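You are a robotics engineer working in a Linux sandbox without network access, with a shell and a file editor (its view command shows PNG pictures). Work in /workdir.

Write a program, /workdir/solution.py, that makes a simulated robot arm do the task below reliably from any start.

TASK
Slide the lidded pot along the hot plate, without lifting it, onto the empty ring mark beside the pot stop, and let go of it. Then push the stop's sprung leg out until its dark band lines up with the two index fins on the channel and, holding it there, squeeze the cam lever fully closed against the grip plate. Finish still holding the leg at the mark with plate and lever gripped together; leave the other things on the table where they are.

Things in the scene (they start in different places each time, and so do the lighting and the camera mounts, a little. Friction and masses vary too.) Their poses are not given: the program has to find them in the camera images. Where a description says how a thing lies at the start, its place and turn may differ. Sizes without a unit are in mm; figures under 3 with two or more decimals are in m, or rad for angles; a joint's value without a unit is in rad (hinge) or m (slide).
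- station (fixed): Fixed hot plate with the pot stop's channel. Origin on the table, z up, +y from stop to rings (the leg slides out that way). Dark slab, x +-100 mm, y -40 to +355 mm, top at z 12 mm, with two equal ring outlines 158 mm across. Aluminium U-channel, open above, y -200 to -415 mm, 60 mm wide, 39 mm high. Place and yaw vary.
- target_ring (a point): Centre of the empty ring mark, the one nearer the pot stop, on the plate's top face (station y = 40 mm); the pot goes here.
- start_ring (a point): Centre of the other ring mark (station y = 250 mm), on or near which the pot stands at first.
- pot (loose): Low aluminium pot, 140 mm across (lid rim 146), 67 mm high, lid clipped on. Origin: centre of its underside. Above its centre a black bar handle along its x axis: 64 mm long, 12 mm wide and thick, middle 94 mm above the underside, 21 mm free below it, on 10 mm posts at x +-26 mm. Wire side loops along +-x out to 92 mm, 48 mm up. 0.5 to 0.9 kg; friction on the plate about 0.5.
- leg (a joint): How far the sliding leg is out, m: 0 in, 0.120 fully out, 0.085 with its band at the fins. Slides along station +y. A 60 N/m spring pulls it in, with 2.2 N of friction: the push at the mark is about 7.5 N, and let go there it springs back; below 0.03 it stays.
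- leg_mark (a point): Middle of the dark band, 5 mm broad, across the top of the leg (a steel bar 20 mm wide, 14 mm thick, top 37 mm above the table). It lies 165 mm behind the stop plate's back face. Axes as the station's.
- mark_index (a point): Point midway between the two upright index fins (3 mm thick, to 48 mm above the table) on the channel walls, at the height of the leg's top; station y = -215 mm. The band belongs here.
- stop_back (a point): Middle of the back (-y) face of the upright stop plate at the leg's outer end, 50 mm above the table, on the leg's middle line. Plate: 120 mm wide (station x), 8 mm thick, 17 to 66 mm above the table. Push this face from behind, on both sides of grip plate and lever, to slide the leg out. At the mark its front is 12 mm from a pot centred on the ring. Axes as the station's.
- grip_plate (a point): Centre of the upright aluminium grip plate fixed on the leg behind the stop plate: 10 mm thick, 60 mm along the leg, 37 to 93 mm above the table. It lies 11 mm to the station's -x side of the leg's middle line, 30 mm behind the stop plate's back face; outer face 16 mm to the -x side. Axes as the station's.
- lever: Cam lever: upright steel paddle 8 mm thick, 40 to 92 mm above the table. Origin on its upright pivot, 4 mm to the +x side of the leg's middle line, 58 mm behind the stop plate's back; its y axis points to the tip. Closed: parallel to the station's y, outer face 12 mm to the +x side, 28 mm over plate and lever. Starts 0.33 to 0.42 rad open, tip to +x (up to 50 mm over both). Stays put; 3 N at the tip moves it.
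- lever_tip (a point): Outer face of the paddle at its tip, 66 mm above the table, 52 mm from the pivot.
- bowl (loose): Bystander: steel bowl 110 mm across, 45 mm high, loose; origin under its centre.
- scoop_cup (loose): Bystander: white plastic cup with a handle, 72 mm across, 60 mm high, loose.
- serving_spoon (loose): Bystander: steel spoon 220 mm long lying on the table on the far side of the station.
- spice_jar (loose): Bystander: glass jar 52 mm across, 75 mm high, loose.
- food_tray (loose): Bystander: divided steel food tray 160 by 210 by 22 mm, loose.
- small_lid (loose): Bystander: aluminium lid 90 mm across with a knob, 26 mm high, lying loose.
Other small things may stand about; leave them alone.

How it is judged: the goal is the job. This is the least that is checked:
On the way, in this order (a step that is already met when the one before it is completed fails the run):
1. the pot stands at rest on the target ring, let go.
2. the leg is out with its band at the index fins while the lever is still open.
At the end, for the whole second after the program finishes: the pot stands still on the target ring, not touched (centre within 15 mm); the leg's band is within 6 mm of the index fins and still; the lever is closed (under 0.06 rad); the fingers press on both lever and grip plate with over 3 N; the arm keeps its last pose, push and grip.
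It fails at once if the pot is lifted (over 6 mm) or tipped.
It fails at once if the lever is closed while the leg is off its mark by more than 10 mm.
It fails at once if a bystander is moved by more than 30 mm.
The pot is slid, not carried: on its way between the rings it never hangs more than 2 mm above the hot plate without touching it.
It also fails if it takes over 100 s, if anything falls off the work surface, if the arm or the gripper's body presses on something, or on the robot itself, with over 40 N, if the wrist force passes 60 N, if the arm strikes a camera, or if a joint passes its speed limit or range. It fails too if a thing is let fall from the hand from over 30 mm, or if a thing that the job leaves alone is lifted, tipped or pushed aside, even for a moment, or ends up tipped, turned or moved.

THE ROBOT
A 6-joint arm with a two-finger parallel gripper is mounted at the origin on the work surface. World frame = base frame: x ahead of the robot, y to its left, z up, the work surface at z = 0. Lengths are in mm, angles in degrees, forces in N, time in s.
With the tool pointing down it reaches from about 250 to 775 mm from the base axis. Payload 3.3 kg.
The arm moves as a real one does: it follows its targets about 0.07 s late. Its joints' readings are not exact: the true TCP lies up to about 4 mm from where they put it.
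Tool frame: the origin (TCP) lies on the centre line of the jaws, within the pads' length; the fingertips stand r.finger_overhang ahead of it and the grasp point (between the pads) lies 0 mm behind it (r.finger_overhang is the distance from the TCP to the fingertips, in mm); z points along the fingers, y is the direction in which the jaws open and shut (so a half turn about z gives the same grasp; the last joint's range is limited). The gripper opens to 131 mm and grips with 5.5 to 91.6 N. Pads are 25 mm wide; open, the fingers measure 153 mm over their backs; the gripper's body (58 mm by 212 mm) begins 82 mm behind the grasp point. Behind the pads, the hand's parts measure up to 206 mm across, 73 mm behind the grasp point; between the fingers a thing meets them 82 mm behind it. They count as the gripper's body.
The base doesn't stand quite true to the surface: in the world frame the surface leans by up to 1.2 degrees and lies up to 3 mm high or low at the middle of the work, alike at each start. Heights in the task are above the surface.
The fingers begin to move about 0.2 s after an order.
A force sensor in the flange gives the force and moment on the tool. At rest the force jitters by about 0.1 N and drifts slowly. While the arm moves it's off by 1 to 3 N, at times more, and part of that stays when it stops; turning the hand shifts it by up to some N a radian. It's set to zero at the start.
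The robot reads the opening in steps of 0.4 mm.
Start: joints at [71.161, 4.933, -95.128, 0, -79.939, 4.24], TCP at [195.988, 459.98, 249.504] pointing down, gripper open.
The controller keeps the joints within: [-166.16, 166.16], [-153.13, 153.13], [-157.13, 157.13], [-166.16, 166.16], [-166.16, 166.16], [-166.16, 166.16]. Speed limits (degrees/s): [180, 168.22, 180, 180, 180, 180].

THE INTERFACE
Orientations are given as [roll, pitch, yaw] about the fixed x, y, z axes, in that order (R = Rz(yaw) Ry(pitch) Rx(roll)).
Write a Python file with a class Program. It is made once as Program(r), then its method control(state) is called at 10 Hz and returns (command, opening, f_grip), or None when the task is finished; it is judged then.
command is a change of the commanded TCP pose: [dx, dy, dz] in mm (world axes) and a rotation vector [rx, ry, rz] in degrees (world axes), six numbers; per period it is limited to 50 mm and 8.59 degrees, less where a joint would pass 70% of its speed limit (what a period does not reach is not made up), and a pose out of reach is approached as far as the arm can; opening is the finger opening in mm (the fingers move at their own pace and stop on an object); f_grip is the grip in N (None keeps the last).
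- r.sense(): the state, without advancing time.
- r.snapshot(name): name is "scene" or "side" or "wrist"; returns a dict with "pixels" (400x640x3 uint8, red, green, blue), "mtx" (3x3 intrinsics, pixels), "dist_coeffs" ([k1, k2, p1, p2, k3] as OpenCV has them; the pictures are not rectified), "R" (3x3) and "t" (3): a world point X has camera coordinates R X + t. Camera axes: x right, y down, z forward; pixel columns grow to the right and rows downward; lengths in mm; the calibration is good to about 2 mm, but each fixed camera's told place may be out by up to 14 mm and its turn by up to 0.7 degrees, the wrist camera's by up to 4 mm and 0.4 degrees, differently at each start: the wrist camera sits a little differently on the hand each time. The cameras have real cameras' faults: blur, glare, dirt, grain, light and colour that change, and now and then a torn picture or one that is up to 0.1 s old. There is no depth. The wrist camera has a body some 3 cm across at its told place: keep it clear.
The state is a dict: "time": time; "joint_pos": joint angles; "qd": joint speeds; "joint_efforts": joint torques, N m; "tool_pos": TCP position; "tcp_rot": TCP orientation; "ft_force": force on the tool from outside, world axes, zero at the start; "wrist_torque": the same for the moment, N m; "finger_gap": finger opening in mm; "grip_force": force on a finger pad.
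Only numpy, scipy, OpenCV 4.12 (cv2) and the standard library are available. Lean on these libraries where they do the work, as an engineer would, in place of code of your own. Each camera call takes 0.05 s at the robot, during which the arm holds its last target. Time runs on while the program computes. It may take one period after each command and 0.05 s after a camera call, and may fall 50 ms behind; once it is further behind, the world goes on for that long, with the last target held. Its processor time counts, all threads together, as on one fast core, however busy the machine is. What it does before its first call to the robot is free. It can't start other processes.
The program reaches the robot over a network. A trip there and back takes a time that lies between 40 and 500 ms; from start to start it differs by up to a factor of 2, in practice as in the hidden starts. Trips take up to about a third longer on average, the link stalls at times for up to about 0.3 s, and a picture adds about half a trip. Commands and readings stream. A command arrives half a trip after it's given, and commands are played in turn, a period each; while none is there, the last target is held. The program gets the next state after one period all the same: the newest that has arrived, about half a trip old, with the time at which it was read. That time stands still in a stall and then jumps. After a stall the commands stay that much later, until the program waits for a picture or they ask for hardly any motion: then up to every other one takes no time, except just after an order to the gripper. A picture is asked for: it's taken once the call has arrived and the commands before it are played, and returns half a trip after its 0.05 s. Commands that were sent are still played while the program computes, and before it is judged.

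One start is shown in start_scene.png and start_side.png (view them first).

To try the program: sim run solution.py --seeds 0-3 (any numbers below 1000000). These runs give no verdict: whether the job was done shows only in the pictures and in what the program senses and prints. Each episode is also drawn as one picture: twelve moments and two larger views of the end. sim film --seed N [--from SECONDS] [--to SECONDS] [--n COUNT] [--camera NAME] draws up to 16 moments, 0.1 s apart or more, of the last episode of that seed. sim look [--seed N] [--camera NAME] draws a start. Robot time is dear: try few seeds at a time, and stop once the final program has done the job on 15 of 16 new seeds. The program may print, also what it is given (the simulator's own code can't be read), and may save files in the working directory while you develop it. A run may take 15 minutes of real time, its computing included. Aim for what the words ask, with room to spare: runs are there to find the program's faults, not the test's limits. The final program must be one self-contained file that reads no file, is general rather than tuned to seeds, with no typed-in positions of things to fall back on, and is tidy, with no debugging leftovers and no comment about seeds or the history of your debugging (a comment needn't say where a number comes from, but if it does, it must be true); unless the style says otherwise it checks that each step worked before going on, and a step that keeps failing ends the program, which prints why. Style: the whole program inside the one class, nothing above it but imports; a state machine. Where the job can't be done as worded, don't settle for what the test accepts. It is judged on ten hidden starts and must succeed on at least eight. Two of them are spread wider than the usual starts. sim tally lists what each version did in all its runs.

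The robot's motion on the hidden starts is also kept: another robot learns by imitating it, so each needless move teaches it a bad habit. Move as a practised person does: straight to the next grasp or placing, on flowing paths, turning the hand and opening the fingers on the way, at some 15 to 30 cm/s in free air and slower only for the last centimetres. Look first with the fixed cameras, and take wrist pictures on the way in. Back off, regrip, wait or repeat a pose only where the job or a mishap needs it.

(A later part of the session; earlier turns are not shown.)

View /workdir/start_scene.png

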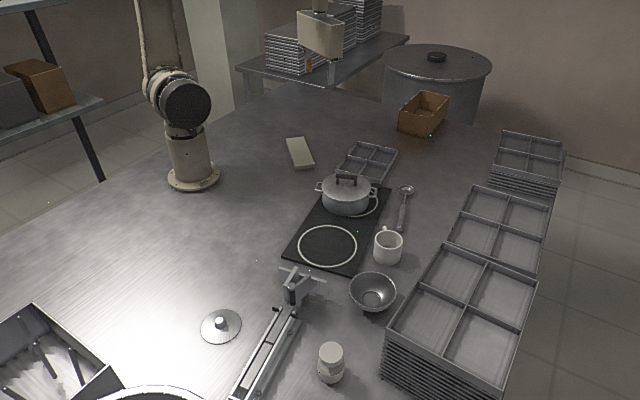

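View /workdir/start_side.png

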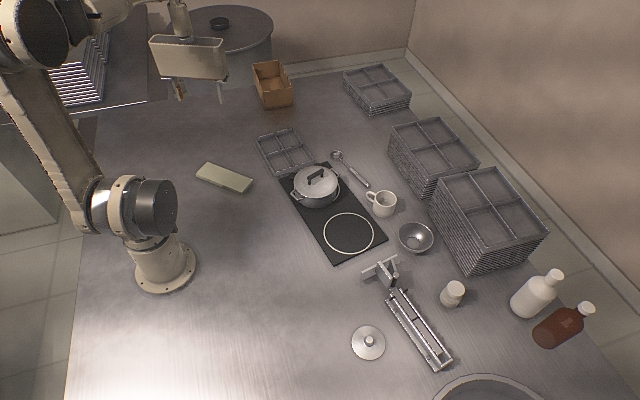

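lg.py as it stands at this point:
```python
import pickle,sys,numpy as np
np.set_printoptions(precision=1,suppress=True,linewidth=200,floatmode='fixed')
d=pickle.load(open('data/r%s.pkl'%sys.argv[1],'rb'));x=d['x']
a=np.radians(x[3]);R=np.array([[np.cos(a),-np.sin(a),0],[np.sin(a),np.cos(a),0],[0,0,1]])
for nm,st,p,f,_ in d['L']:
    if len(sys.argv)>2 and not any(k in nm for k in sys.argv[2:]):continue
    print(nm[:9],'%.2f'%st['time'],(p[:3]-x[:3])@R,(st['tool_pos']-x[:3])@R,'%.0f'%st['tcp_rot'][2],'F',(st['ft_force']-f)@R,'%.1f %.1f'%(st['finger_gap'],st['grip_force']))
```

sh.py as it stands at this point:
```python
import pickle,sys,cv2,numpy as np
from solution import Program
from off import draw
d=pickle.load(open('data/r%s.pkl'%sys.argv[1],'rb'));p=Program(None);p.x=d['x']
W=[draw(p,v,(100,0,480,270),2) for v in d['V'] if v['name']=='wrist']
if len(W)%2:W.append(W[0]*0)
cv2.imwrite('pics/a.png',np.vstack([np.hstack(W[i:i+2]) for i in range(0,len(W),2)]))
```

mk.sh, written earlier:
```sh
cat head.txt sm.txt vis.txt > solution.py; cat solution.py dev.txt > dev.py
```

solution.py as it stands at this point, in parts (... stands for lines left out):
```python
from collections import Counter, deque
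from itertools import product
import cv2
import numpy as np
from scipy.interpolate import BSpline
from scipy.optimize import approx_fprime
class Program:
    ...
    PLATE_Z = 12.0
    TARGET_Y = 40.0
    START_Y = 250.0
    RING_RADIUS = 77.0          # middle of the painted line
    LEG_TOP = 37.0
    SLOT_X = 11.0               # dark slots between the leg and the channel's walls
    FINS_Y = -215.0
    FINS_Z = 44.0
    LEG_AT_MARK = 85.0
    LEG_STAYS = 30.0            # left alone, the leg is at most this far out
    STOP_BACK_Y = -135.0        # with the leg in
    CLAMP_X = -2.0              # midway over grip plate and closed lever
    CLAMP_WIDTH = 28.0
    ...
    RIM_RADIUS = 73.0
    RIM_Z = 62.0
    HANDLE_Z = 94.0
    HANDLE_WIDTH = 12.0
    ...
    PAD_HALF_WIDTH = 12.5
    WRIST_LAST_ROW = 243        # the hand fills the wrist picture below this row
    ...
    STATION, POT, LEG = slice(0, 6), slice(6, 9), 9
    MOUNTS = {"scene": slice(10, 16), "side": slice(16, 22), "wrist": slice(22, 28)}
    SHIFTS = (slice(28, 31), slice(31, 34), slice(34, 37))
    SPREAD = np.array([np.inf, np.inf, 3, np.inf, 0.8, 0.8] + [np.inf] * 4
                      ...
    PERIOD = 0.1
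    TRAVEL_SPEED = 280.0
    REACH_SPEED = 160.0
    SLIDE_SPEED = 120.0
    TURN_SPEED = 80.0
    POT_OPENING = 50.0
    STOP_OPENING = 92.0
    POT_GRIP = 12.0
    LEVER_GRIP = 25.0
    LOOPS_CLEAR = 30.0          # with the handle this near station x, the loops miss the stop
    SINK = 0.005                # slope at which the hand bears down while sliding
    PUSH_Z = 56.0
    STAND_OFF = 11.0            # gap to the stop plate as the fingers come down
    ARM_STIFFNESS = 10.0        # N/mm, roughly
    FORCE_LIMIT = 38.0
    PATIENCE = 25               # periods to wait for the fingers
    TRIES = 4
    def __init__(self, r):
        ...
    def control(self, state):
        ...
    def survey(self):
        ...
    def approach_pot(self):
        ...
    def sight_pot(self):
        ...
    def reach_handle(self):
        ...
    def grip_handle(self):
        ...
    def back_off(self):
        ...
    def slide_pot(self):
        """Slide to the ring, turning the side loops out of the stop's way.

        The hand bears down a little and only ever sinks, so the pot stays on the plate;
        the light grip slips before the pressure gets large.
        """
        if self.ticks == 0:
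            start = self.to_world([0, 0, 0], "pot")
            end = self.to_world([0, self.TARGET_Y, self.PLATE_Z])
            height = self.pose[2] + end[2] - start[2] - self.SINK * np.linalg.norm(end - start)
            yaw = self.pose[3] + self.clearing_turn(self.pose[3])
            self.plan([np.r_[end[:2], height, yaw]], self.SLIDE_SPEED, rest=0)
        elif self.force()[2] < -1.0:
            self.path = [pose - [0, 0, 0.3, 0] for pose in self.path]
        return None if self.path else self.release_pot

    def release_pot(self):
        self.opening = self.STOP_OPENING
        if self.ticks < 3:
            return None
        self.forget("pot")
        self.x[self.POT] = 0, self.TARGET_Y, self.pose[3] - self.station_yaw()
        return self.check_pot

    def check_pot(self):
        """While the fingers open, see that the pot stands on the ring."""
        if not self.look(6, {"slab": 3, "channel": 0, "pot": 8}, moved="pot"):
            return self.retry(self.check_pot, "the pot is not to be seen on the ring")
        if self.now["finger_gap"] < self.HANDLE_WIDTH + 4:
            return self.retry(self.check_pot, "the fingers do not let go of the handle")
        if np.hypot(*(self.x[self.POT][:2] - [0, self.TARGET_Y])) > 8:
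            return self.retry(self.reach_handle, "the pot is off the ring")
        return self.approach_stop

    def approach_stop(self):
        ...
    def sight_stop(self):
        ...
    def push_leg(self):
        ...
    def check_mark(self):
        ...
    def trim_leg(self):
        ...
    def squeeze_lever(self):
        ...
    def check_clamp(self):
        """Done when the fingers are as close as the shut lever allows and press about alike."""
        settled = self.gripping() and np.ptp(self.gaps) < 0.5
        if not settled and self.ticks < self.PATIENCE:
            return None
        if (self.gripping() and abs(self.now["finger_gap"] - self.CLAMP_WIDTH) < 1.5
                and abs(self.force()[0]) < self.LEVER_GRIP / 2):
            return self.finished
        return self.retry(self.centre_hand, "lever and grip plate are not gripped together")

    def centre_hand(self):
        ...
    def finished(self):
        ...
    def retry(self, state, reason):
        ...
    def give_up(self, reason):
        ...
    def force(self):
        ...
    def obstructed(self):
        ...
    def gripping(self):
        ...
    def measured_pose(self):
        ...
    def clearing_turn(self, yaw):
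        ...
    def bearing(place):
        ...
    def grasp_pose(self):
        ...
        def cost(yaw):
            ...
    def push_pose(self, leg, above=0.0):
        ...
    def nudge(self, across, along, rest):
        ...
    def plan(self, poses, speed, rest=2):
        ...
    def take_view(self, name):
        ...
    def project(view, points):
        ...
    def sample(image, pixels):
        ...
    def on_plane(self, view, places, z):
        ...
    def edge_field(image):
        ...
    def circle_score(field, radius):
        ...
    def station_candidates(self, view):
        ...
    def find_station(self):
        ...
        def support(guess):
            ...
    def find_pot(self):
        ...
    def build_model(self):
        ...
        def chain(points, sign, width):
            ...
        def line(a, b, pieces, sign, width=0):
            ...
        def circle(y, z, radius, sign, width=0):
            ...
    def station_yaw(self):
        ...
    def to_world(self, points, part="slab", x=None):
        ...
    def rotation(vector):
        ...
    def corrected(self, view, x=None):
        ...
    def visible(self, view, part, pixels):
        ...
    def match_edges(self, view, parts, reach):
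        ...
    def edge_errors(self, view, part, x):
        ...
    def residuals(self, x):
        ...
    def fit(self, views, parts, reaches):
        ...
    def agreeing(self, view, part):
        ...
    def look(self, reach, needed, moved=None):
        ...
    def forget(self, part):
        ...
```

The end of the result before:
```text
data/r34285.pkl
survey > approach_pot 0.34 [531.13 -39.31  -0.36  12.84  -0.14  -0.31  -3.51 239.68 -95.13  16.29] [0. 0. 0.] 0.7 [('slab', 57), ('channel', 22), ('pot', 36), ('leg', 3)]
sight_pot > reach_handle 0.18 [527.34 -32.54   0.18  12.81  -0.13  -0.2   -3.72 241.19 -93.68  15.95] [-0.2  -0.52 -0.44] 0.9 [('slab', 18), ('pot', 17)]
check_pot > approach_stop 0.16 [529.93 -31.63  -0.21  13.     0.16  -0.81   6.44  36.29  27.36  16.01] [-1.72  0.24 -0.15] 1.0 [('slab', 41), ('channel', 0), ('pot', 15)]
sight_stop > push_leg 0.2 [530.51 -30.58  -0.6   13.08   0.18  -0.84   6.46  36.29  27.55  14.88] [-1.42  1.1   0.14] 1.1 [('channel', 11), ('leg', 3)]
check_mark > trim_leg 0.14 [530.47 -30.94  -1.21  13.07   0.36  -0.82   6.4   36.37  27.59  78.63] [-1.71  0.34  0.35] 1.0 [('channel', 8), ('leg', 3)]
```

```bash
cd /workdir; mv data/r34285.pkl data/old1.pkl; sh mk.sh; sim run dev.py --seeds 0-2; python3 lg.py 34285 grip slide release push check squeeze centre trim fini
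```

```text
seed 0: ran (19.01 s, 0.69 s of it while the program computed)
  peaks (forces smoothed over 0.04 s; joint_speed as a share of its limit): {'wrist_N': 25.12, 'joint_speed': 0.32}
  printed:
    0.0 survey [511.84  32.62   0.78 -14.17   0.13   0.36  -7.27 166.34 -10.2   16.39] [0. 0. 0.] [('slab', 63), ('channel', 22), ('pot', 37), ('leg', 3)]
    3.6 sight_pot [512.27  39.77   0.67 -14.06   0.39   0.15  -6.8  166.59 -10.27  16.27] [-0.46  0.04  0.17] [('slab', 51), ('pot', 21)]
    RETRY the pot is not to be seen on the ring
    8.2 check_pot [514.16  38.75   0.45 -13.88   0.45   0.19  -3.17  43.22  -9.97  16.28] [-0.34 -0.18  0.3 ] [('slab', 26), ('channel', 9), ('pot', 11)]
    11.5 sight_stop [515.48  38.86   0.47 -13.9    0.41   0.12  -3.26  43.1  -10.    85.  ] [0.01 1.32 0.5 ] [('channel', 20)]
    14.6 check_mark [514.95  39.26   0.3  -13.89   0.44  -0.02  -3.11  43.28  -9.98  83.84] [0.15 0.51 0.54] [('channel', 8), ('leg', 3)]
    END 16.7 gap 27.74 grip 26.776781872176798 F [ 4.16 -5.58 -1.22]
    slideFz [ 6  3  3  3  3  3  7 14 16 17 17 18 19 18 20 21 23 23 24]
    final leg True 84.2
    id 94109
seed 1: ran (18.33 s, 0.57 s of it while the program computed)
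  peaks (forces smoothed over 0.04 s; joint_speed as a share of its limit): {'wrist_N': 27.21, 'joint_speed': 0.36}
  printed:
    0.0 survey [531.13 -39.31  -0.36  12.84  -0.14  -0.31  -3.51 239.68 -95.13  16.29] [0. 0. 0.] [('slab', 57), ('channel', 22), ('pot', 36), ('leg', 3)]
    3.3 sight_pot [527.12 -32.07   0.4   12.85  -0.07  -0.24  -3.88 241.22 -93.58  15.93] [-0.23 -0.49 -0.56] [('slab', 18), ('pot', 20)]
    8.2 check_pot [529.6  -31.47  -0.1   13.03   0.17  -0.8    1.28  45.46  26.75  16.01] [-1.48  0.09 -0.25] [('slab', 45), ('channel', 0), ('pot', 17)]
    11.2 sight_stop [530.43 -30.31  -0.28  13.14   0.16  -0.83   0.89  45.42  26.62  85.  ] [-1.24  1.07 -0.06] [('channel', 15)]
    14.2 check_mark [530.46 -30.73  -1.03  13.1    0.37  -0.94   1.29  45.49  26.83  85.58] [-1.55  0.23  0.23] [('channel', 7), ('leg', 3)]
    END 16.2 gap 27.74 grip 25.19846956423862 F [-3.99 -5.81  2.93]
    slideFz [ 1  5  5  5  5  5 12 21 20 21 22 22 23 24 25 25 25 27 23 23 24 25 25 27 25]
    final leg True 85.6
    id 34285
seed 2: ran (20.32 s, 0.56 s of it while the program computed)
  peaks (forces smoothed over 0.04 s; joint_speed as a share of its limit): {'wrist_N': 26.13, 'joint_speed': 0.32}
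  printed:
    0.0 survey [490.84 -24.03   0.27 -11.65   0.04  -0.53   5.2  271.3   -0.53   8.47] [0. 0. 0.] [('slab', 60), ('channel', 22), ('pot', 33), ('leg', 3)]
    3.7 sight_pot [486.17 -26.39   0.8  -11.88   0.14  -0.33   4.66 272.56  -0.64   8.2 ] [ 0.56  0.46 -0.42] [('slab', 54), ('pot', 14)]
    9.2 check_pot [485.99 -28.64   0.46 -11.88  -0.27  -0.23   2.72  45.48  -6.62   8.55] [0.26 0.47 0.04] [('slab', 27), ('channel', 7), ('pot', 14)]
    12.0 sight_stop [488.89 -30.35   0.29 -11.8   -0.34  -0.31   2.62  45.56  -6.64  85.  ] [-1.1   2.47  0.48] [('channel', 13)]
    15.4 check_mark [489.28 -29.57  -0.52 -11.82  -0.11  -0.37   2.72  45.56  -6.76  83.23] [-1.24  2.32  0.99] [('channel', 6), ('leg', 3)]
    END 17.9 gap 27.74 grip 26.71248197875684 F [ 7.39 -5.89 -4.71]
    slideFz [ 2  2  2  2  2  2  5 11 15 15 15 16 16 16 17 18 20 20 20 20 22 22 24 23 23 23 25 23]
    final leg True 83.7
    id 73391
seed 0 drawn, picture: /workdir/pics/film_14_0.png
seed 1 drawn, picture: /workdir/pics/film_14_1.png
seed 2 drawn, picture: /workdir/pics/film_14_2.png
3 run
grip_hand 4.88 [ -6.6 240.8 106.8] [ -5.7 238.8 127.4] 99 F [-0.0 -0.5  0.4] 50.0 0.0
grip_hand 4.99 [ -6.6 240.8 106.8] [ -6.7 240.3 115.8] 99 F [-0.3 -0.5  0.3] 50.0 0.0
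grip_hand 5.08 [ -6.6 240.8 106.8] [ -7.0 240.7 110.4] 99 F [-0.2 -0.0 -0.4] 50.0 0.0
grip_hand 5.18 [ -6.6 240.8 106.8] [ -6.5 240.9 107.9] 99 F [0.2 0.1 0.9] 50.0 0.0
grip_hand 5.27 [ -6.6 240.8 106.8] [ -6.3 241.0 107.4] 99 F [0.3 0.4 0.8] 50.0 0.0
grip_hand 5.38 [ -6.6 240.8 106.8] [ -6.2 241.1 107.4] 99 F [0.2 0.1 0.7] 50.0 0.0
grip_hand 5.47 [ -6.6 240.8 106.8] [ -6.2 241.1 107.4] 99 F [0.1 0.2 0.8] 48.2 0.0
grip_hand 5.57 [ -6.6 240.8 106.8] [ -6.2 241.1 107.4] 99 F [0.3 0.3 1.1] 32.1 0.0
slide_pot 5.68 [ -6.5 240.2 106.8] [ -5.8 241.2 107.4] 99 F [5.3 0.5 1.5] 12.0 12.0
slide_pot 5.78 [ -6.5 237.5 106.8] [ -5.8 241.2 107.4] 99 F [ 1.4 -0.2  4.9] 12.0 12.0
slide_pot 5.89 [ -6.4 231.6 106.8] [ -5.8 241.2 107.4] 99 F [ 1.4 -0.3  4.8] 12.0 12.0
slide_pot 5.98 [ -6.3 222.4 106.8] [ -5.8 241.2 107.4] 99 F [ 1.5 -0.4  5.0] 12.0 12.0
slide_pot 6.08 [ -6.1 211.2 106.7] [ -5.8 241.2 107.4] 99 F [ 1.6 -0.4  5.0] 12.0 12.0
slide_pot 6.16 [ -5.9 199.4 106.7] [ -5.8 241.2 107.4] 99 F [ 1.7 -0.5  4.9] 12.0 12.0
slide_pot 6.28 [ -5.7 187.5 106.7] [ -5.9 241.0 107.4] 99 F [-0.8  3.9 12.3] 12.0 12.0
slide_pot 6.38 [ -5.5 175.7 106.6] [ -5.4 237.9 107.4] 98 F [-1.4  7.0 20.8] 12.0 12.0
slide_pot 6.47 [ -5.3 163.8 106.6] [ -5.0 230.5 107.4] 96 F [ 0.7  5.9 20.0] 12.0 12.0
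slide_pot 6.57 [ -5.1 152.0 106.6] [ -4.9 221.1 107.5] 93 F [-0.4  6.5 21.3] 12.0 12.0
slide_pot 6.68 [ -4.9 140.1 106.5] [ -4.8 207.4 107.5] 89 F [-1.7  3.9 21.9] 12.0 12.0
slide_pot 6.78 [ -4.7 128.3 106.5] [ -4.7 197.2 107.6] 86 F [-1.2  6.1 22.5] 12.0 12.0
slide_pot 6.88 [ -4.5 116.4 106.5] [ -4.4 185.4 107.7] 83 F [-1.0  5.7 23.0] 12.0 12.0
slide_pot 6.98 [ -4.3 104.6 106.4] [ -4.2 173.6 107.7] 80 F [-1.8  5.1 24.1] 12.0 12.0
slide_pot 7.08 [ -4.2  92.7 106.4] [ -3.9 161.7 107.8] 76 F [-2.1  5.4 25.4] 12.0 12.0
slide_pot 7.17 [ -4.0  80.9 106.4] [ -3.7 151.8 107.8] 74 F [-2.5  6.4 25.3] 12.0 12.0
slide_pot 7.27 [ -3.8  69.0 106.4] [ -3.8 139.9 107.8] 70 F [-2.3  4.2 25.3] 12.0 12.0
slide_pot 7.35 [ -3.6  57.8 106.3] [ -4.1 130.0 107.8] 68 F [-3.2  4.2 26.6] 12.0 12.0
slide_pot 7.49 [ -3.4  48.7 106.3] [ -4.9 113.2 107.9] 63 F [-3.0  3.9 23.3] 12.0 12.0
slide_pot 7.58 [ -3.3  42.7 106.3] [ -4.7 102.3 107.9] 60 F [-4.0  4.0 23.2] 12.0 12.0
slide_pot 7.67 [ -3.3  40.0 106.3] [ -4.2  91.5 108.0] 57 F [-4.1  3.2 24.2] 12.0 12.0
slide_pot 7.72 [ -3.3  39.4 106.3] [ -3.8  85.5 108.0] 55 F [-4.0  3.6 24.7] 12.0 12.0
release_p 7.87 [ -3.3  39.4 106.3] [ -2.9  68.9 108.1] 51 F [-5.1  4.2 25.3] 12.0 12.0
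release_p 7.98 [ -3.3  39.4 106.3] [ -2.2  56.7 108.2] 47 F [-5.7  4.0 26.8] 12.0 12.0
release_p 8.07 [ -3.3  39.4 106.3] [ -1.8  50.0 108.1] 45 F [-6.0  5.0 25.0] 12.0 12.0
push_leg 11.15 [  -4.8 -143.1  123.8] [  -6.4 -136.8  136.1] -73 F [ 0.2 -0.8  0.4] 92.0 0.0
push_leg 11.97 [  -4.6 -143.1  119.5] [  -4.7 -143.2  125.7] -77 F [-0.1 -0.4  0.3] 92.0 0.0
push_leg 12.06 [  -4.2 -143.2  110.5] [  -4.8 -143.2  125.4] -77 F [ 0.0 -0.3  0.5] 92.0 0.0
push_leg 12.16 [  -3.6 -143.3   97.6] [  -4.9 -143.2  125.3] -77 F [ 0.2 -0.3  0.4] 92.0 0.0
push_leg 12.28 [  -3.1 -143.5   83.7] [  -4.8 -143.2  125.2] -77 F [ 0.1 -0.4  0.6] 92.0 0.0
push_leg 12.37 [  -2.8 -143.5   71.7] [  -4.7 -143.2  124.5] -77 F [-0.3 -0.3  0.7] 92.0 0.0
push_leg 12.47 [  -2.7 -142.5   62.8] [  -4.3 -143.4  121.4] -77 F [-0.1  0.4  2.0] 92.0 0.0
push_leg 12.58 [  -2.6 -138.8   57.6] [  -3.8 -143.7  111.9] -77 F [0.4 0.7 1.2] 92.0 0.0
push_leg 12.65 [  -2.6 -133.6   56.7] [  -3.7 -143.8  103.5] -77 F [0.1 0.2 1.5] 92.0 0.0
push_leg 12.77 [  -2.6 -128.3   56.7] [  -3.7 -143.7   86.6] -77 F [-0.7 -0.3  0.6] 92.0 0.0
push_leg 12.85 [  -2.6 -122.4   56.7] [  -3.8 -143.7   75.5] -77 F [0.5 0.5 0.0] 92.0 0.0
push_leg 12.98 [  -2.6 -115.3   56.7] [  -3.6 -142.6   62.6] -77 F [ 0.4 -1.6 -0.0] 92.0 0.0
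push_leg 13.07 [  -2.6 -106.9   56.7] [  -3.2 -139.9   58.1] -77 F [ 0.1 -0.4 -0.1] 92.0 0.0
push_leg 13.18 [ -2.6 -97.9  56.7] [  -3.7 -133.5   54.4] -77 F [-0.0  0.1 -0.0] 92.0 0.0
push_leg 13.27 [ -2.6 -89.1  56.7] [  -3.6 -129.4   54.3] -77 F [ 0.7 -3.5 -3.8] 92.0 1.9
push_leg 13.38 [ -2.6 -80.7  56.7] [  -3.5 -123.1   55.2] -77 F [-0.3 -4.5 -4.2] 92.0 2.1
push_leg 13.48 [ -2.6 -73.2  56.7] [  -3.3 -115.7   56.1] -77 F [-1.5 -5.5 -4.6] 92.0 2.4
push_leg 13.57 [ -2.6 -67.5  56.7] [  -3.2 -108.9   56.4] -77 F [-1.2 -6.1 -5.0] 92.0 2.7
push_leg 13.65 [ -2.6 -64.0  56.7] [  -3.1 -101.6   56.5] -77 F [-0.1 -6.1 -6.2] 92.0 2.9
push_leg 13.72 [ -2.6 -62.5  56.7] [ -3.1 -95.6  56.5] -77 F [-1.0 -6.2 -6.8] 92.0 3.0
push_leg 13.84 [ -2.6 -62.1  56.7] [ -3.1 -84.8  56.4] -77 F [-0.2 -6.8 -7.5] 92.0 3.3
push_leg 13.92 [ -2.6 -62.1  56.7] [ -3.1 -78.7  56.4] -77 F [-0.2 -6.9 -7.3] 92.0 3.5
push_leg 14.07 [ -2.6 -62.1  56.7] [ -3.1 -68.8  56.5] -77 F [ 0.1 -7.3 -7.2] 92.0 3.6
squeeze_l 14.17 [ -2.6 -62.1  56.7] [ -3.0 -64.7  56.5] -77 F [ 0.8 -7.2 -6.8] 92.0 3.7
squeeze_l 14.91 [ -2.6 -62.1  56.7] [ -3.0 -62.1  56.5] -77 F [-0.3 -7.3 -6.9] 92.0 3.6
squeeze_l 14.97 [ -2.6 -62.1  56.7] [ -3.0 -62.1  56.5] -77 F [-0.2 -7.4 -6.9] 92.0 3.6
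squeeze_l 15.12 [ -2.6 -62.1  56.7] [ -3.0 -62.1  56.5] -77 F [-0.4 -7.2 -7.0] 92.0 3.6
squeeze_l 15.21 [ -2.6 -62.1  56.7] [ -3.0 -62.1  56.5] -77 F [-0.3 -7.4 -7.0] 92.0 3.6
squeeze_l 15.29 [ -2.6 -62.1  56.7] [ -3.0 -62.1  56.5] -77 F [-0.2 -7.4 -6.9] 92.0 3.6
squeeze_l 15.43 [ -2.6 -62.1  56.7] [ -2.1 -62.1  56.8] -77 F [ 4.3 -5.1 -0.1] 79.9 2.4
squeeze_l 15.52 [ -2.6 -62.1  56.7] [ -1.7 -62.0  57.2] -77 F [ 4.2 -4.7  0.1] 65.3 2.2
check_cla 15.59 [ -2.6 -62.1  56.7] [ -1.2 -62.1  57.2] -77 F [10.6 -2.9 -3.2] 58.0 5.9
check_cla 15.72 [ -2.6 -62.1  56.7] [  1.4 -62.3  57.4] -77 F [21.5 -4.7 -2.3] 48.5 9.3
check_cla 15.78 [ -2.6 -62.1  56.7] [  1.5 -62.3  57.5] -77 F [15.9 -3.9 -1.7] 42.3 7.9
check_cla 15.90 [ -2.6 -62.1  56.7] [  0.7 -62.2  57.5] -77 F [ 1.3 -7.3  0.5] 33.6 12.0
check_cla 16.02 [ -2.6 -62.1  56.7] [ -2.2 -61.7  57.4] -77 F [-3.8 -5.8  2.9] 27.7 25.2
check_cla 16.11 [ -2.6 -62.1  56.7] [ -2.2 -61.7  57.4] -77 F [-3.9 -6.2  2.9] 27.7 25.2
finished 16.23 [ -2.6 -62.1  56.7] [ -2.2 -61.7  57.4] -77 F [-4.0 -5.8  2.9] 27.7 25.2
```

View /workdir/pics/film_14_1.png

```bash
cd /workdir; python3 sh.py 94109; python3 lg.py 73391 squeeze check fini;python3 lg.py 94109 squeeze check fini; sim film --seed 1 --from 5.4 --to 10 --n 12 --camera side
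```

View /workdir/pics/a.png

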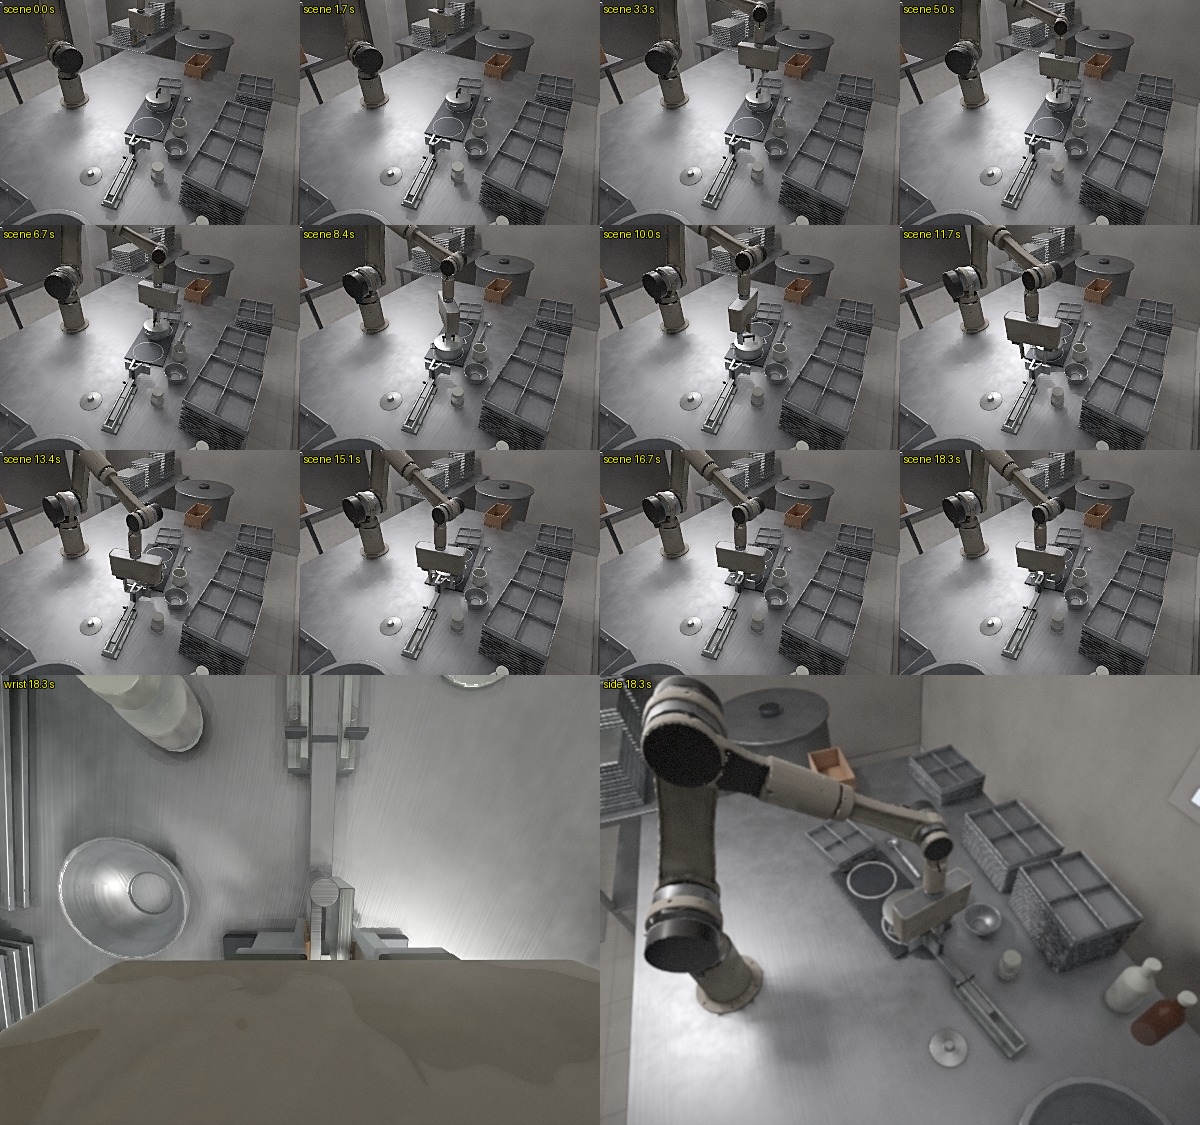

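```text
squeeze_l 15.37 [ -2.5 -63.0  57.0] [ -3.4 -73.0  56.8] -102 F [-0.2 -6.3 -4.0] 92.0 3.5
squeeze_l 16.36 [ -2.5 -63.0  57.0] [ -3.5 -63.1  56.8] -102 F [ 0.5 -7.1 -5.9] 92.0 3.6
squeeze_l 16.50 [ -2.5 -63.0  57.0] [ -3.5 -63.1  56.8] -102 F [ 0.8 -7.2 -5.9] 92.0 3.6
squeeze_l 16.60 [ -2.5 -63.0  57.0] [ -3.5 -63.1  56.8] -102 F [ 0.6 -7.2 -5.8] 92.0 3.6
squeeze_l 16.68 [ -2.5 -63.0  57.0] [ -3.5 -63.1  56.8] -102 F [ 0.5 -7.3 -5.8] 92.0 3.6
squeeze_l 16.77 [ -2.5 -63.0  57.0] [ -3.5 -63.1  56.8] -102 F [ 0.8 -7.0 -5.9] 92.0 3.6
squeeze_l 16.79 [ -2.5 -63.0  57.0] [ -3.5 -63.1  56.8] -102 F [ 0.7 -7.1 -5.9] 92.0 3.6
squeeze_l 17.00 [ -2.5 -63.0  57.0] [ -2.3 -63.0  56.9] -102 F [ 6.3 -7.4 -1.9] 85.8 3.6
check_cla 17.11 [ -2.5 -63.0  57.0] [ -1.9 -63.0  57.1] -102 F [ 5.0 -7.0 -1.1] 69.0 3.6
check_cla 17.19 [ -2.5 -63.0  57.0] [  0.1 -62.9  57.3] -102 F [17.0 -7.2 -3.6] 57.7 10.7
check_cla 17.30 [ -2.5 -63.0  57.0] [  0.3 -62.8  57.4] -102 F [11.8 -6.7 -1.6] 49.3 8.8
check_cla 17.40 [ -2.5 -63.0  57.0] [  0.3 -62.8  57.4] -102 F [11.4 -6.4 -0.7] 44.9 8.6
check_cla 17.49 [ -2.5 -63.0  57.0] [  0.2 -62.8  57.4] -102 F [10.5 -6.6 -0.9] 38.3 8.0
check_cla 17.59 [ -2.5 -63.0  57.0] [ -0.1 -62.8  57.4] -102 F [ 1.6 -5.1  3.4] 30.3 18.8
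check_cla 17.69 [ -2.5 -63.0  57.0] [ -1.4 -62.9  57.3] -102 F [ 7.5 -6.0 -4.6] 27.7 26.7
check_cla 17.79 [ -2.5 -63.0  57.0] [ -1.4 -62.9  57.3] -102 F [ 7.5 -6.1 -4.6] 27.7 26.7
finished 17.90 [ -2.5 -63.0  57.0] [ -1.4 -62.9  57.3] -102 F [ 7.4 -5.9 -4.7] 27.7 26.7
squeeze_l 14.55 [ -1.4 -63.1  55.8] [ -2.6 -70.0  54.9] -104 F [-3.5 -7.1  4.1] 92.0 3.6
squeeze_l 15.43 [ -1.4 -63.1  55.8] [ -2.6 -63.7  54.9] -104 F [-3.1 -7.2  4.0] 92.0 3.5
squeeze_l 15.53 [ -1.4 -63.1  55.8] [ -2.6 -63.7  54.9] -104 F [-3.1 -7.3  3.9] 92.0 3.5
squeeze_l 15.63 [ -1.4 -63.1  55.8] [ -2.6 -63.7  54.9] -104 F [-2.9 -7.2  3.9] 92.0 3.5
squeeze_l 15.72 [ -1.4 -63.1  55.8] [ -2.6 -63.7  54.9] -104 F [-2.9 -7.2  3.9] 92.0 3.5
squeeze_l 15.84 [ -1.4 -63.1  55.8] [ -2.6 -63.7  54.9] -104 F [-3.0 -7.2  3.8] 92.0 3.5
squeeze_l 15.93 [ -1.4 -63.1  55.8] [ -2.6 -63.7  54.9] -104 F [-3.0 -7.3  3.8] 92.0 3.5
squeeze_l 16.04 [ -1.4 -63.1  55.8] [ -2.0 -63.5  55.2] -104 F [ 5.4 -7.6 -0.4] 82.5 3.6
check_cla 16.13 [ -1.4 -63.1  55.8] [ -1.4 -63.4  55.5] -104 F [15.4 -7.2 -4.9] 67.5 13.1
check_cla 16.22 [ -1.4 -63.1  55.8] [  0.6 -63.0  56.2] -104 F [15.2 -7.4 -3.2] 54.0 9.8
check_cla 16.32 [ -1.4 -63.1  55.8] [  1.0 -62.9  56.4] -104 F [11.9 -7.2  0.2] 44.5 8.8
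check_cla 16.39 [ -1.4 -63.1  55.8] [  1.0 -62.9  56.4] -104 F [11.1 -7.2  0.5] 39.4 8.0
check_cla 16.53 [ -1.4 -63.1  55.8] [ -1.0 -63.1  56.3] -104 F [ 1.7 -4.9 -0.4] 27.7 26.6
check_cla 16.64 [ -1.4 -63.1  55.8] [ -1.0 -63.1  56.3] -104 F [ 3.9 -5.6 -1.2] 27.7 26.8
finished 16.71 [ -1.4 -63.1  55.8] [ -1.0 -63.1  56.3] -104 F [ 4.2 -5.6 -1.2] 27.7 26.8
picture: /workdir/pics/part_0_1.png
```

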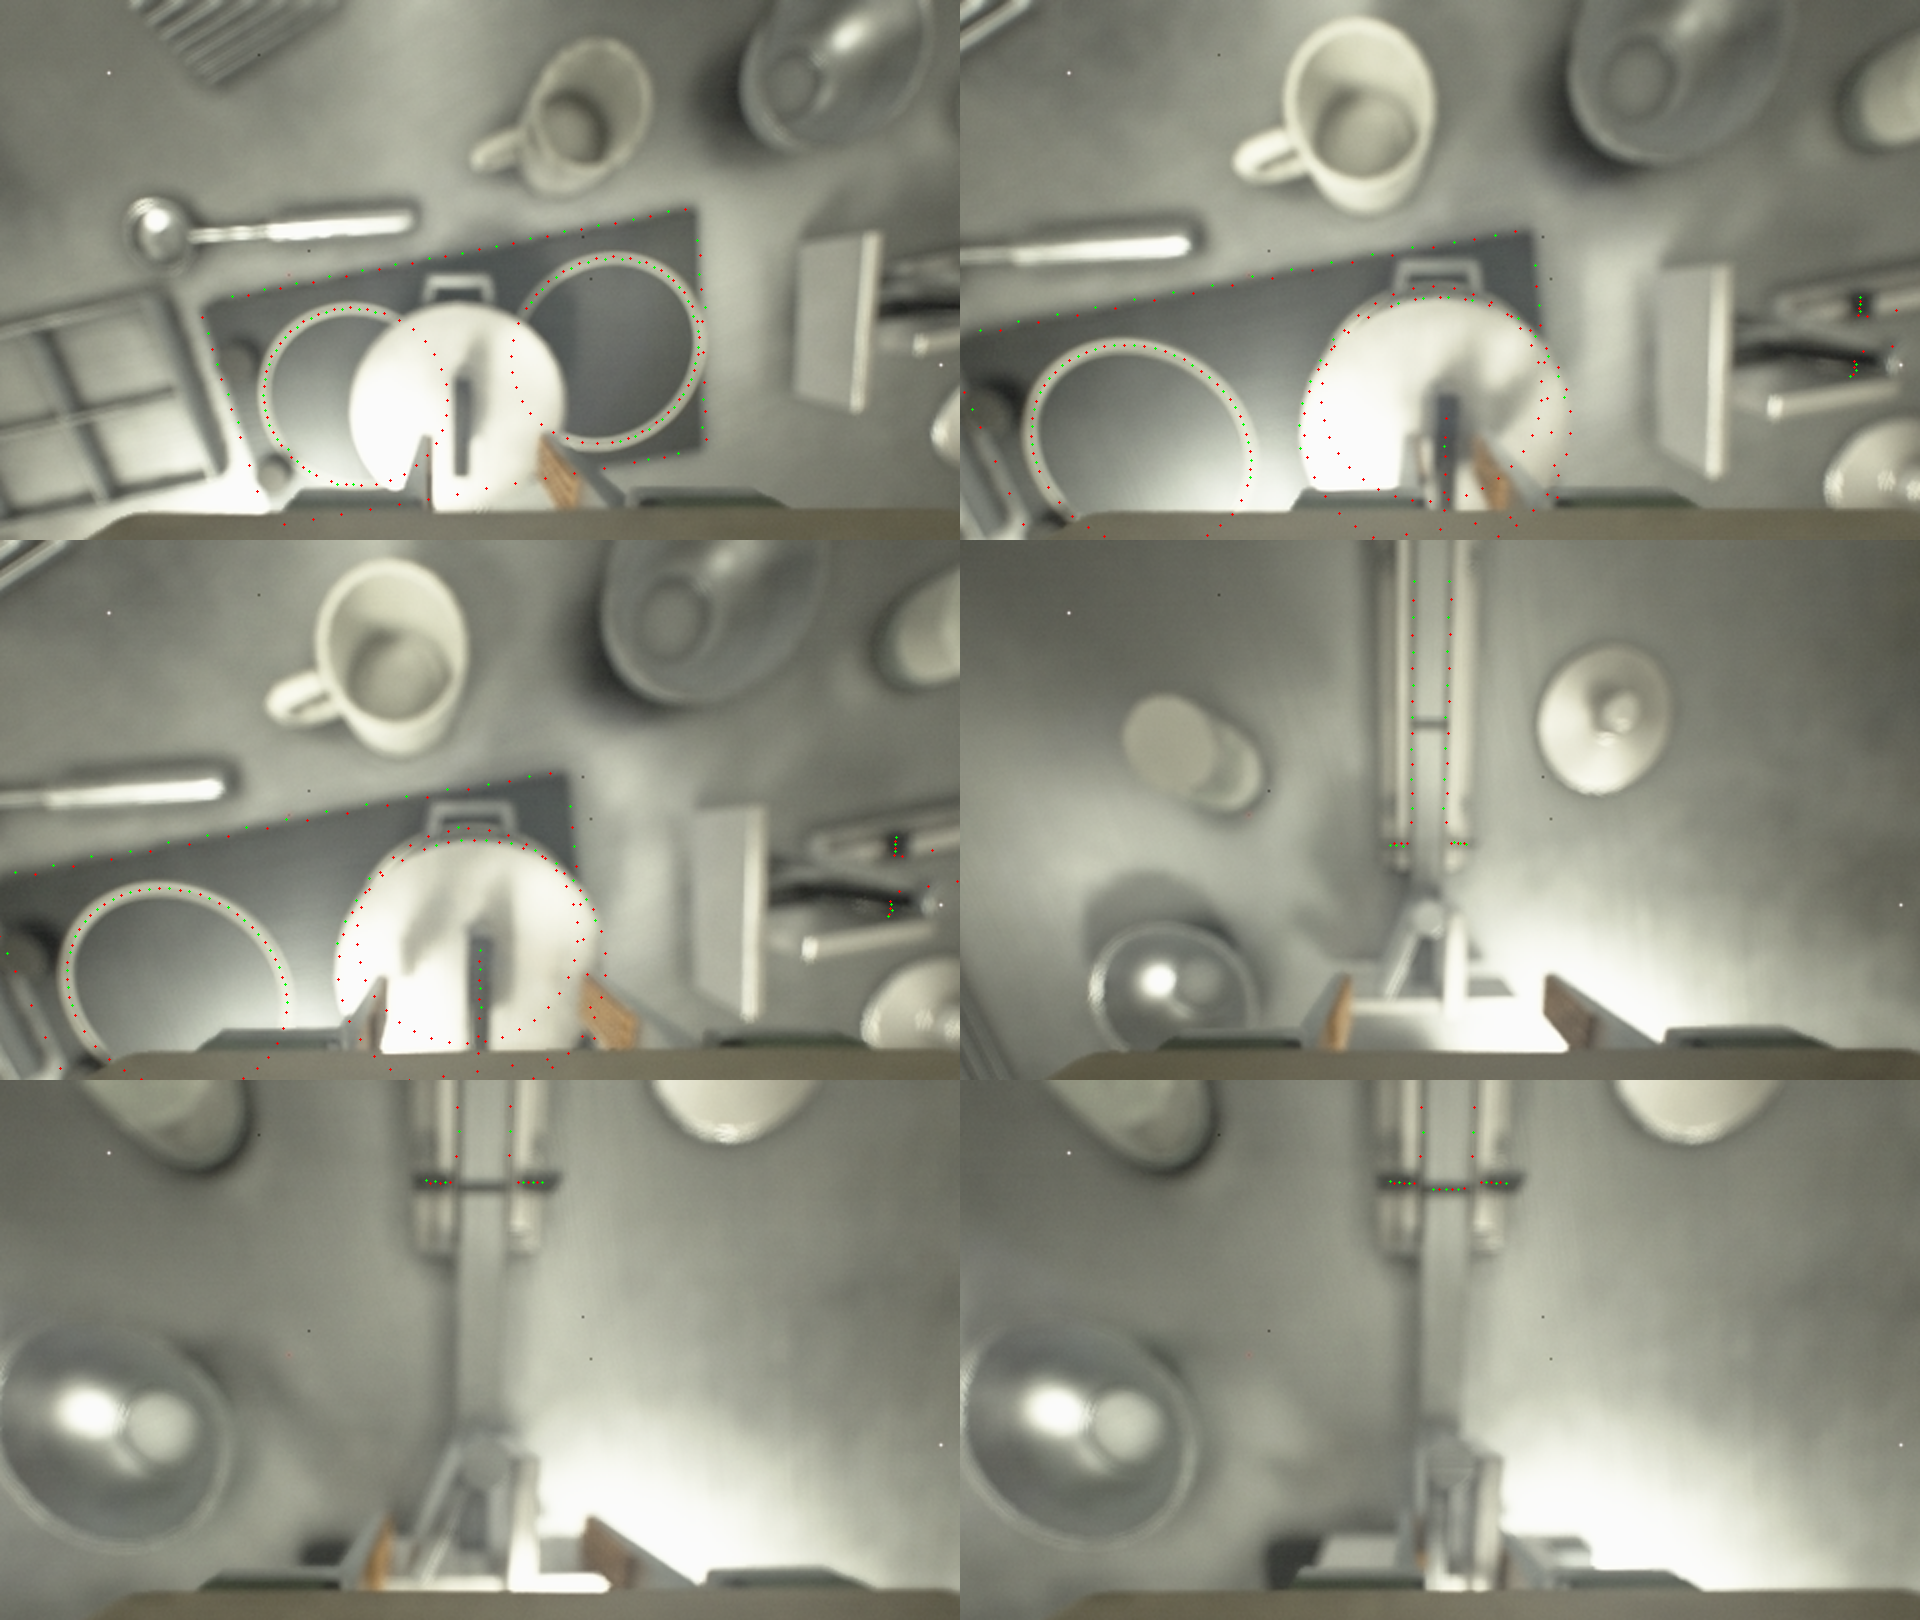

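```bash
cd /workdir; python3 - <<'E'
s=open('sm.txt').read()
def R(a,b):
    global s
    assert a in s,a
    s=s.replace(a,b)
R('''            height = self.pose[2] + end[2] - start[2] - self.SINK * np.linalg.norm(end - start)
''','''            height = (self.now["tool_pos"][2] + end[2] - start[2]
                      - self.SINK * np.linalg.norm(end - start))
''')
R('self.SLIDE_SPEED, rest=0','self.SLIDE_SPEED, rest=1')
R('SINK = 0.005','SINK = 0.003')
R('self.ticks < 3','self.ticks < 5')
R('{"slab": 3, "channel": 0, "pot": 8}','{"slab": 8, "pot": 6}')
R('TARGET_Y])) > 8','TARGET_Y])) > 9')
R('< self.LEVER_GRIP / 2','< 0.7 * self.LEVER_GRIP')
open('sm.txt','w').write(s)
E
sh mk.sh; sim run dev.py --seeds 3-8
```

```text
seed 3: ran (19.99 s, 0.56 s of it while the program computed)
  peaks (forces smoothed over 0.04 s; joint_speed as a share of its limit): {'wrist_N': 19.22, 'joint_speed': 0.31}
  printed:
    0.0 survey [512.26  17.92  -1.2    2.44  -0.29  -0.42 -13.31 237.8  -19.92  21.81] [0. 0. 0.] [('slab', 66), ('channel', 22), ('pot', 40), ('leg', 3)]
    3.6 sight_pot [512.68  20.09  -0.06   2.28  -0.26  -0.4  -13.07 238.89 -17.02  21.64] [-0.04  0.22 -0.64] [('slab', 66), ('pot', 17)]
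    9.3 check_pot [513.66  18.41   0.64   2.3   -0.14  -0.46   1.69  45.66 -18.53  21.91] [ 0.28  0.2  -0.84] [('slab', 23), ('pot', 12)]
    11.8 sight_stop [512.25  16.81   0.63   2.32  -0.19  -0.42   1.67  46.05 -18.19  85.  ] [-1.14 -0.28 -1.05] [('channel', 13)]
    14.9 check_mark [512.8   17.44   0.13   2.32  -0.01  -0.4    1.59  45.93 -18.35  83.36] [-1.15 -0.18 -0.68] [('channel', 6), ('leg', 3)]
    END 17.5 gap 27.74 grip 25.55746826480572 F [ 8.29 -6.56 -3.76]
    slideFz [-1 -1 -1 -1 -1 -1  0  2 10 10 11 11 10 10 11 11 12 11 12 11 11 12 12 11 13 13 13 13]
    final leg True 83.5
    id 10375
seed 4: ran (20.57 s, 0.64 s of it while the program computed)
  peaks (forces smoothed over 0.04 s; joint_speed as a share of its limit): {'wrist_N': 23.31, 'joint_speed': 0.36}
  printed:
    0.0 survey [532.32   9.27   0.54 -11.91  -0.1   -0.05 -10.53 187.91  84.37  25.56] [0. 0. 0.] [('slab', 67), ('channel', 22), ('pot', 27), ('leg', 3)]
    3.9 sight_pot [542.11  17.29  -0.49 -12.18  -0.16  -0.   -10.78 189.57  87.94  25.45] [ 0.33 -1.18  0.29] [('slab', 36), ('pot', 26)]
    9.2 check_pot [543.95  15.25  -1.43 -12.02   0.01  -0.23  -2.2   44.51  30.59  25.3 ] [ 0.04 -1.52  0.66] [('slab', 45), ('pot', 19)]
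    12.4 sight_stop [544.12  16.55  -1.52 -12.02  -0.    -0.24  -2.17  44.46  30.61  85.  ] [ 0.58 -0.61  0.85] [('channel', 13)]
    15.5 check_mark [544.37  16.47  -2.33 -12.     0.16  -0.37  -2.06  44.55  30.67  83.78] [ 0.41 -1.03  1.27] [('channel', 7), ('leg', 3)]
    END 18.1 gap 27.74 grip 25.335752838291228 F [-0.03 -5.32  0.77]
    slideFz [ 1  1  1  1  1  1  1  3 14 14 14 14 14 13 13 14 14 14 14 14 15 15 14 15]
    final leg True 84.0
    id 36621
seed 5: ran (21.18 s, 0.76 s of it while the program computed)
  peaks (forces smoothed over 0.04 s; joint_speed as a share of its limit): {'wrist_N': 25.26, 'joint_speed': 0.29}
  printed:
    0.0 survey [574.73 -10.71   0.79  -5.96  -0.18  -0.05 -16.52 235.58 -23.27   2.4 ] [0. 0. 0.] [('slab', 70), ('channel', 22), ('pot', 41), ('leg', 3)]
    3.9 sight_pot [582.3   -4.11  -0.36  -6.32  -0.11  -0.25 -15.86 236.97 -26.75   2.15] [-0.66 -0.22  0.47] [('slab', 63), ('pot', 25)]
    9.6 check_pot [583.76  -6.34  -0.18  -6.17  -0.2   -0.02  -2.96  45.4  -27.08   2.63] [-1.02 -0.26  0.62] [('slab', 32), ('pot', 12)]
    12.0 sight_stop [582.07  -5.    -0.12  -6.23  -0.18  -0.03  -2.88  45.51 -27.02  85.  ] [-0.67 -0.81  0.31] [('channel', 13)]
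    RETRY the band is not to be seen near the fins
    RETRY the band is not to be seen near the fins
    RETRY the band is not to be seen near the fins
    RETRY the band is not to be seen near the fins
    Stopped: the band is not to be seen near the fins.
    15.5 check_mark [582.07  -5.    -0.12  -6.23  -0.18  -0.03  -2.88  45.51 -27.02  85.  ] [-0.67 -0.81  0.31] [('channel', 3), ('leg', 0)]
    END 15.5 gap 91.97999999999999 grip 3.5028653899337705 F [-0.79 -6.91 -5.45]
    slideFz [ 3  3  3  3  3  7  7 14 22 23 23 23 23 23 23 22 23 23 23 24 24 24 24 24 24 25 24 24]
    final leg False 85.0
    id 27062
seed 6: ran (19.84 s, 0.67 s of it while the program computed)
  peaks (forces smoothed over 0.04 s; joint_speed as a share of its limit): {'wrist_N': 24.44, 'joint_speed': 0.34}
  printed:
    0.0 survey [480.21 -87.53   0.56  -3.72   0.02  -0.63  15.93 245.22   2.19  19.6 ] [0. 0. 0.] [('slab', 71), ('channel', 22), ('pot', 33), ('leg', 3)]
    3.8 sight_pot [477.34 -90.01   1.91  -3.9    0.03  -0.29  15.93 245.59   1.31  19.59] [ 0.33  0.36 -0.72] [('slab', 41), ('pot', 27)]
    9.3 check_pot [477.28 -92.35   2.11  -3.72   0.04  -0.43   2.67  42.17   1.26  19.61] [ 0.56  0.31 -0.83] [('slab', 36), ('pot', 19)]
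    12.0 sight_stop [477.37 -92.53   1.95  -3.68   0.    -0.44   2.54  42.39   1.25  85.  ] [-0.11  0.44 -0.87] [('channel', 21)]
    15.2 check_mark [477.06 -92.27   1.35  -3.68   0.18  -0.57   2.61  42.36   1.25  83.47] [-0.18 -0.27 -0.58] [('channel', 8), ('leg', 3)]
    END 17.5 gap 27.74 grip 25.40968553435505 F [-1.01 -6.19 -1.85]
    slideFz [ 1  1  1  1  1  3  8 15 16 16 17 16 16 18 18 18 18 19 19 21 21 21 22 23 23 23 24 24 24]
    final leg True 83.4
    id 65999
seed 7: ran (19.93 s, 0.58 s of it while the program computed)
  peaks (forces smoothed over 0.04 s; joint_speed as a share of its limit): {'wrist_N': 23.49, 'joint_speed': 0.29}
  printed:
    0.0 survey [479.23 -97.87   0.85  -7.79  -0.2   -0.32  -1.04 241.32 -72.79  23.24] [0. 0. 0.] [('slab', 64), ('channel', 22), ('pot', 38), ('leg', 3)]
    4.1 sight_pot [486.75 -96.43   1.64  -7.75   0.01  -0.7   -0.21 241.33 -72.25  23.29] [-0.54 -0.08 -0.48] [('slab', 51), ('pot', 21)]
    9.6 check_pot [489.   -97.15   0.74  -7.78  -0.19  -0.47   2.85  43.62 -35.44  23.21] [0.82 0.21 0.11] [('slab', 23), ('pot', 13)]
    12.1 sight_stop [486.17 -98.96   0.89  -7.68  -0.17  -0.39   2.79  43.99 -35.31  85.  ] [-1.41 -0.66 -0.27] [('channel', 13)]
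    15.2 check_mark [486.95 -98.62   0.8   -7.7   -0.13  -0.5    2.95  43.97 -35.18  85.18] [-0.9  -0.35 -0.08] [('channel', 6), ('leg', 3)]
    END 17.5 gap 27.74 grip 25.28124342384217 F [ 6.58 -6.75 -2.92]
    slideFz [-2  2  1  2  1  2  7 15 16 16 16 17 17 18 17 18 17 19 20 19 21 21 22 21 21 21 22 21]
    final leg True 85.6
    id 10258
seed 8: ran (21.07 s, 0.65 s of it while the program computed)
  peaks (forces smoothed over 0.04 s; joint_speed as a share of its limit): {'wrist_N': 23.56, 'joint_speed': 0.29}
  printed:
    0.0 survey [479.98 -35.14  -0.45   8.15  -0.45  -0.29   1.35 213.51 -73.64   4.38] [0. 0. 0.] [('slab', 68), ('channel', 22), ('pot', 40), ('leg', 3)]
    4.2 sight_pot [478.68 -21.5    1.62   8.09   0.07  -0.29   1.87 213.17 -73.94   4.35] [-0.34  1.03 -0.64] [('slab', 51), ('pot', 23)]
    9.7 check_pot [480.33 -20.85   0.41   8.03  -0.01  -0.38  -2.28  47.78 -34.63   4.  ] [ 0.93  0.93 -0.28] [('slab', 27), ('pot', 17)]
    12.4 sight_stop [479.13 -22.33   0.68   8.07  -0.11  -0.4   -2.16  47.89 -34.6   85.  ] [-0.23  0.73 -0.64] [('channel', 13)]
    15.8 check_mark [479.65 -22.54   0.58   8.08   0.03  -0.45  -2.17  48.11 -34.57  85.28] [-0.39  0.83 -0.43] [('channel', 6), ('leg', 3)]
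    END 18.5 gap 27.74 grip 26.165651565042936 F [-0.66 -5.18  2.05]
    slideFz [ 4  0  0  0  0  0  1  1 13 16 17 17 17 18 17 19 19 19 20 22 21 21 22 22 21 22]
    final leg True 85.1
    id 75222
seed 3 drawn, picture: /workdir/pics/film_20_3.png
seed 4 drawn, picture: /workdir/pics/film_20_4.png
seed 5 drawn, picture: /workdir/pics/film_20_5.png
seed 6 drawn, picture: /workdir/pics/film_20_6.png
seed 7 drawn, picture: /workdir/pics/film_20_7.png
seed 8 drawn, picture: /workdir/pics/film_20_8.png
6 run
```

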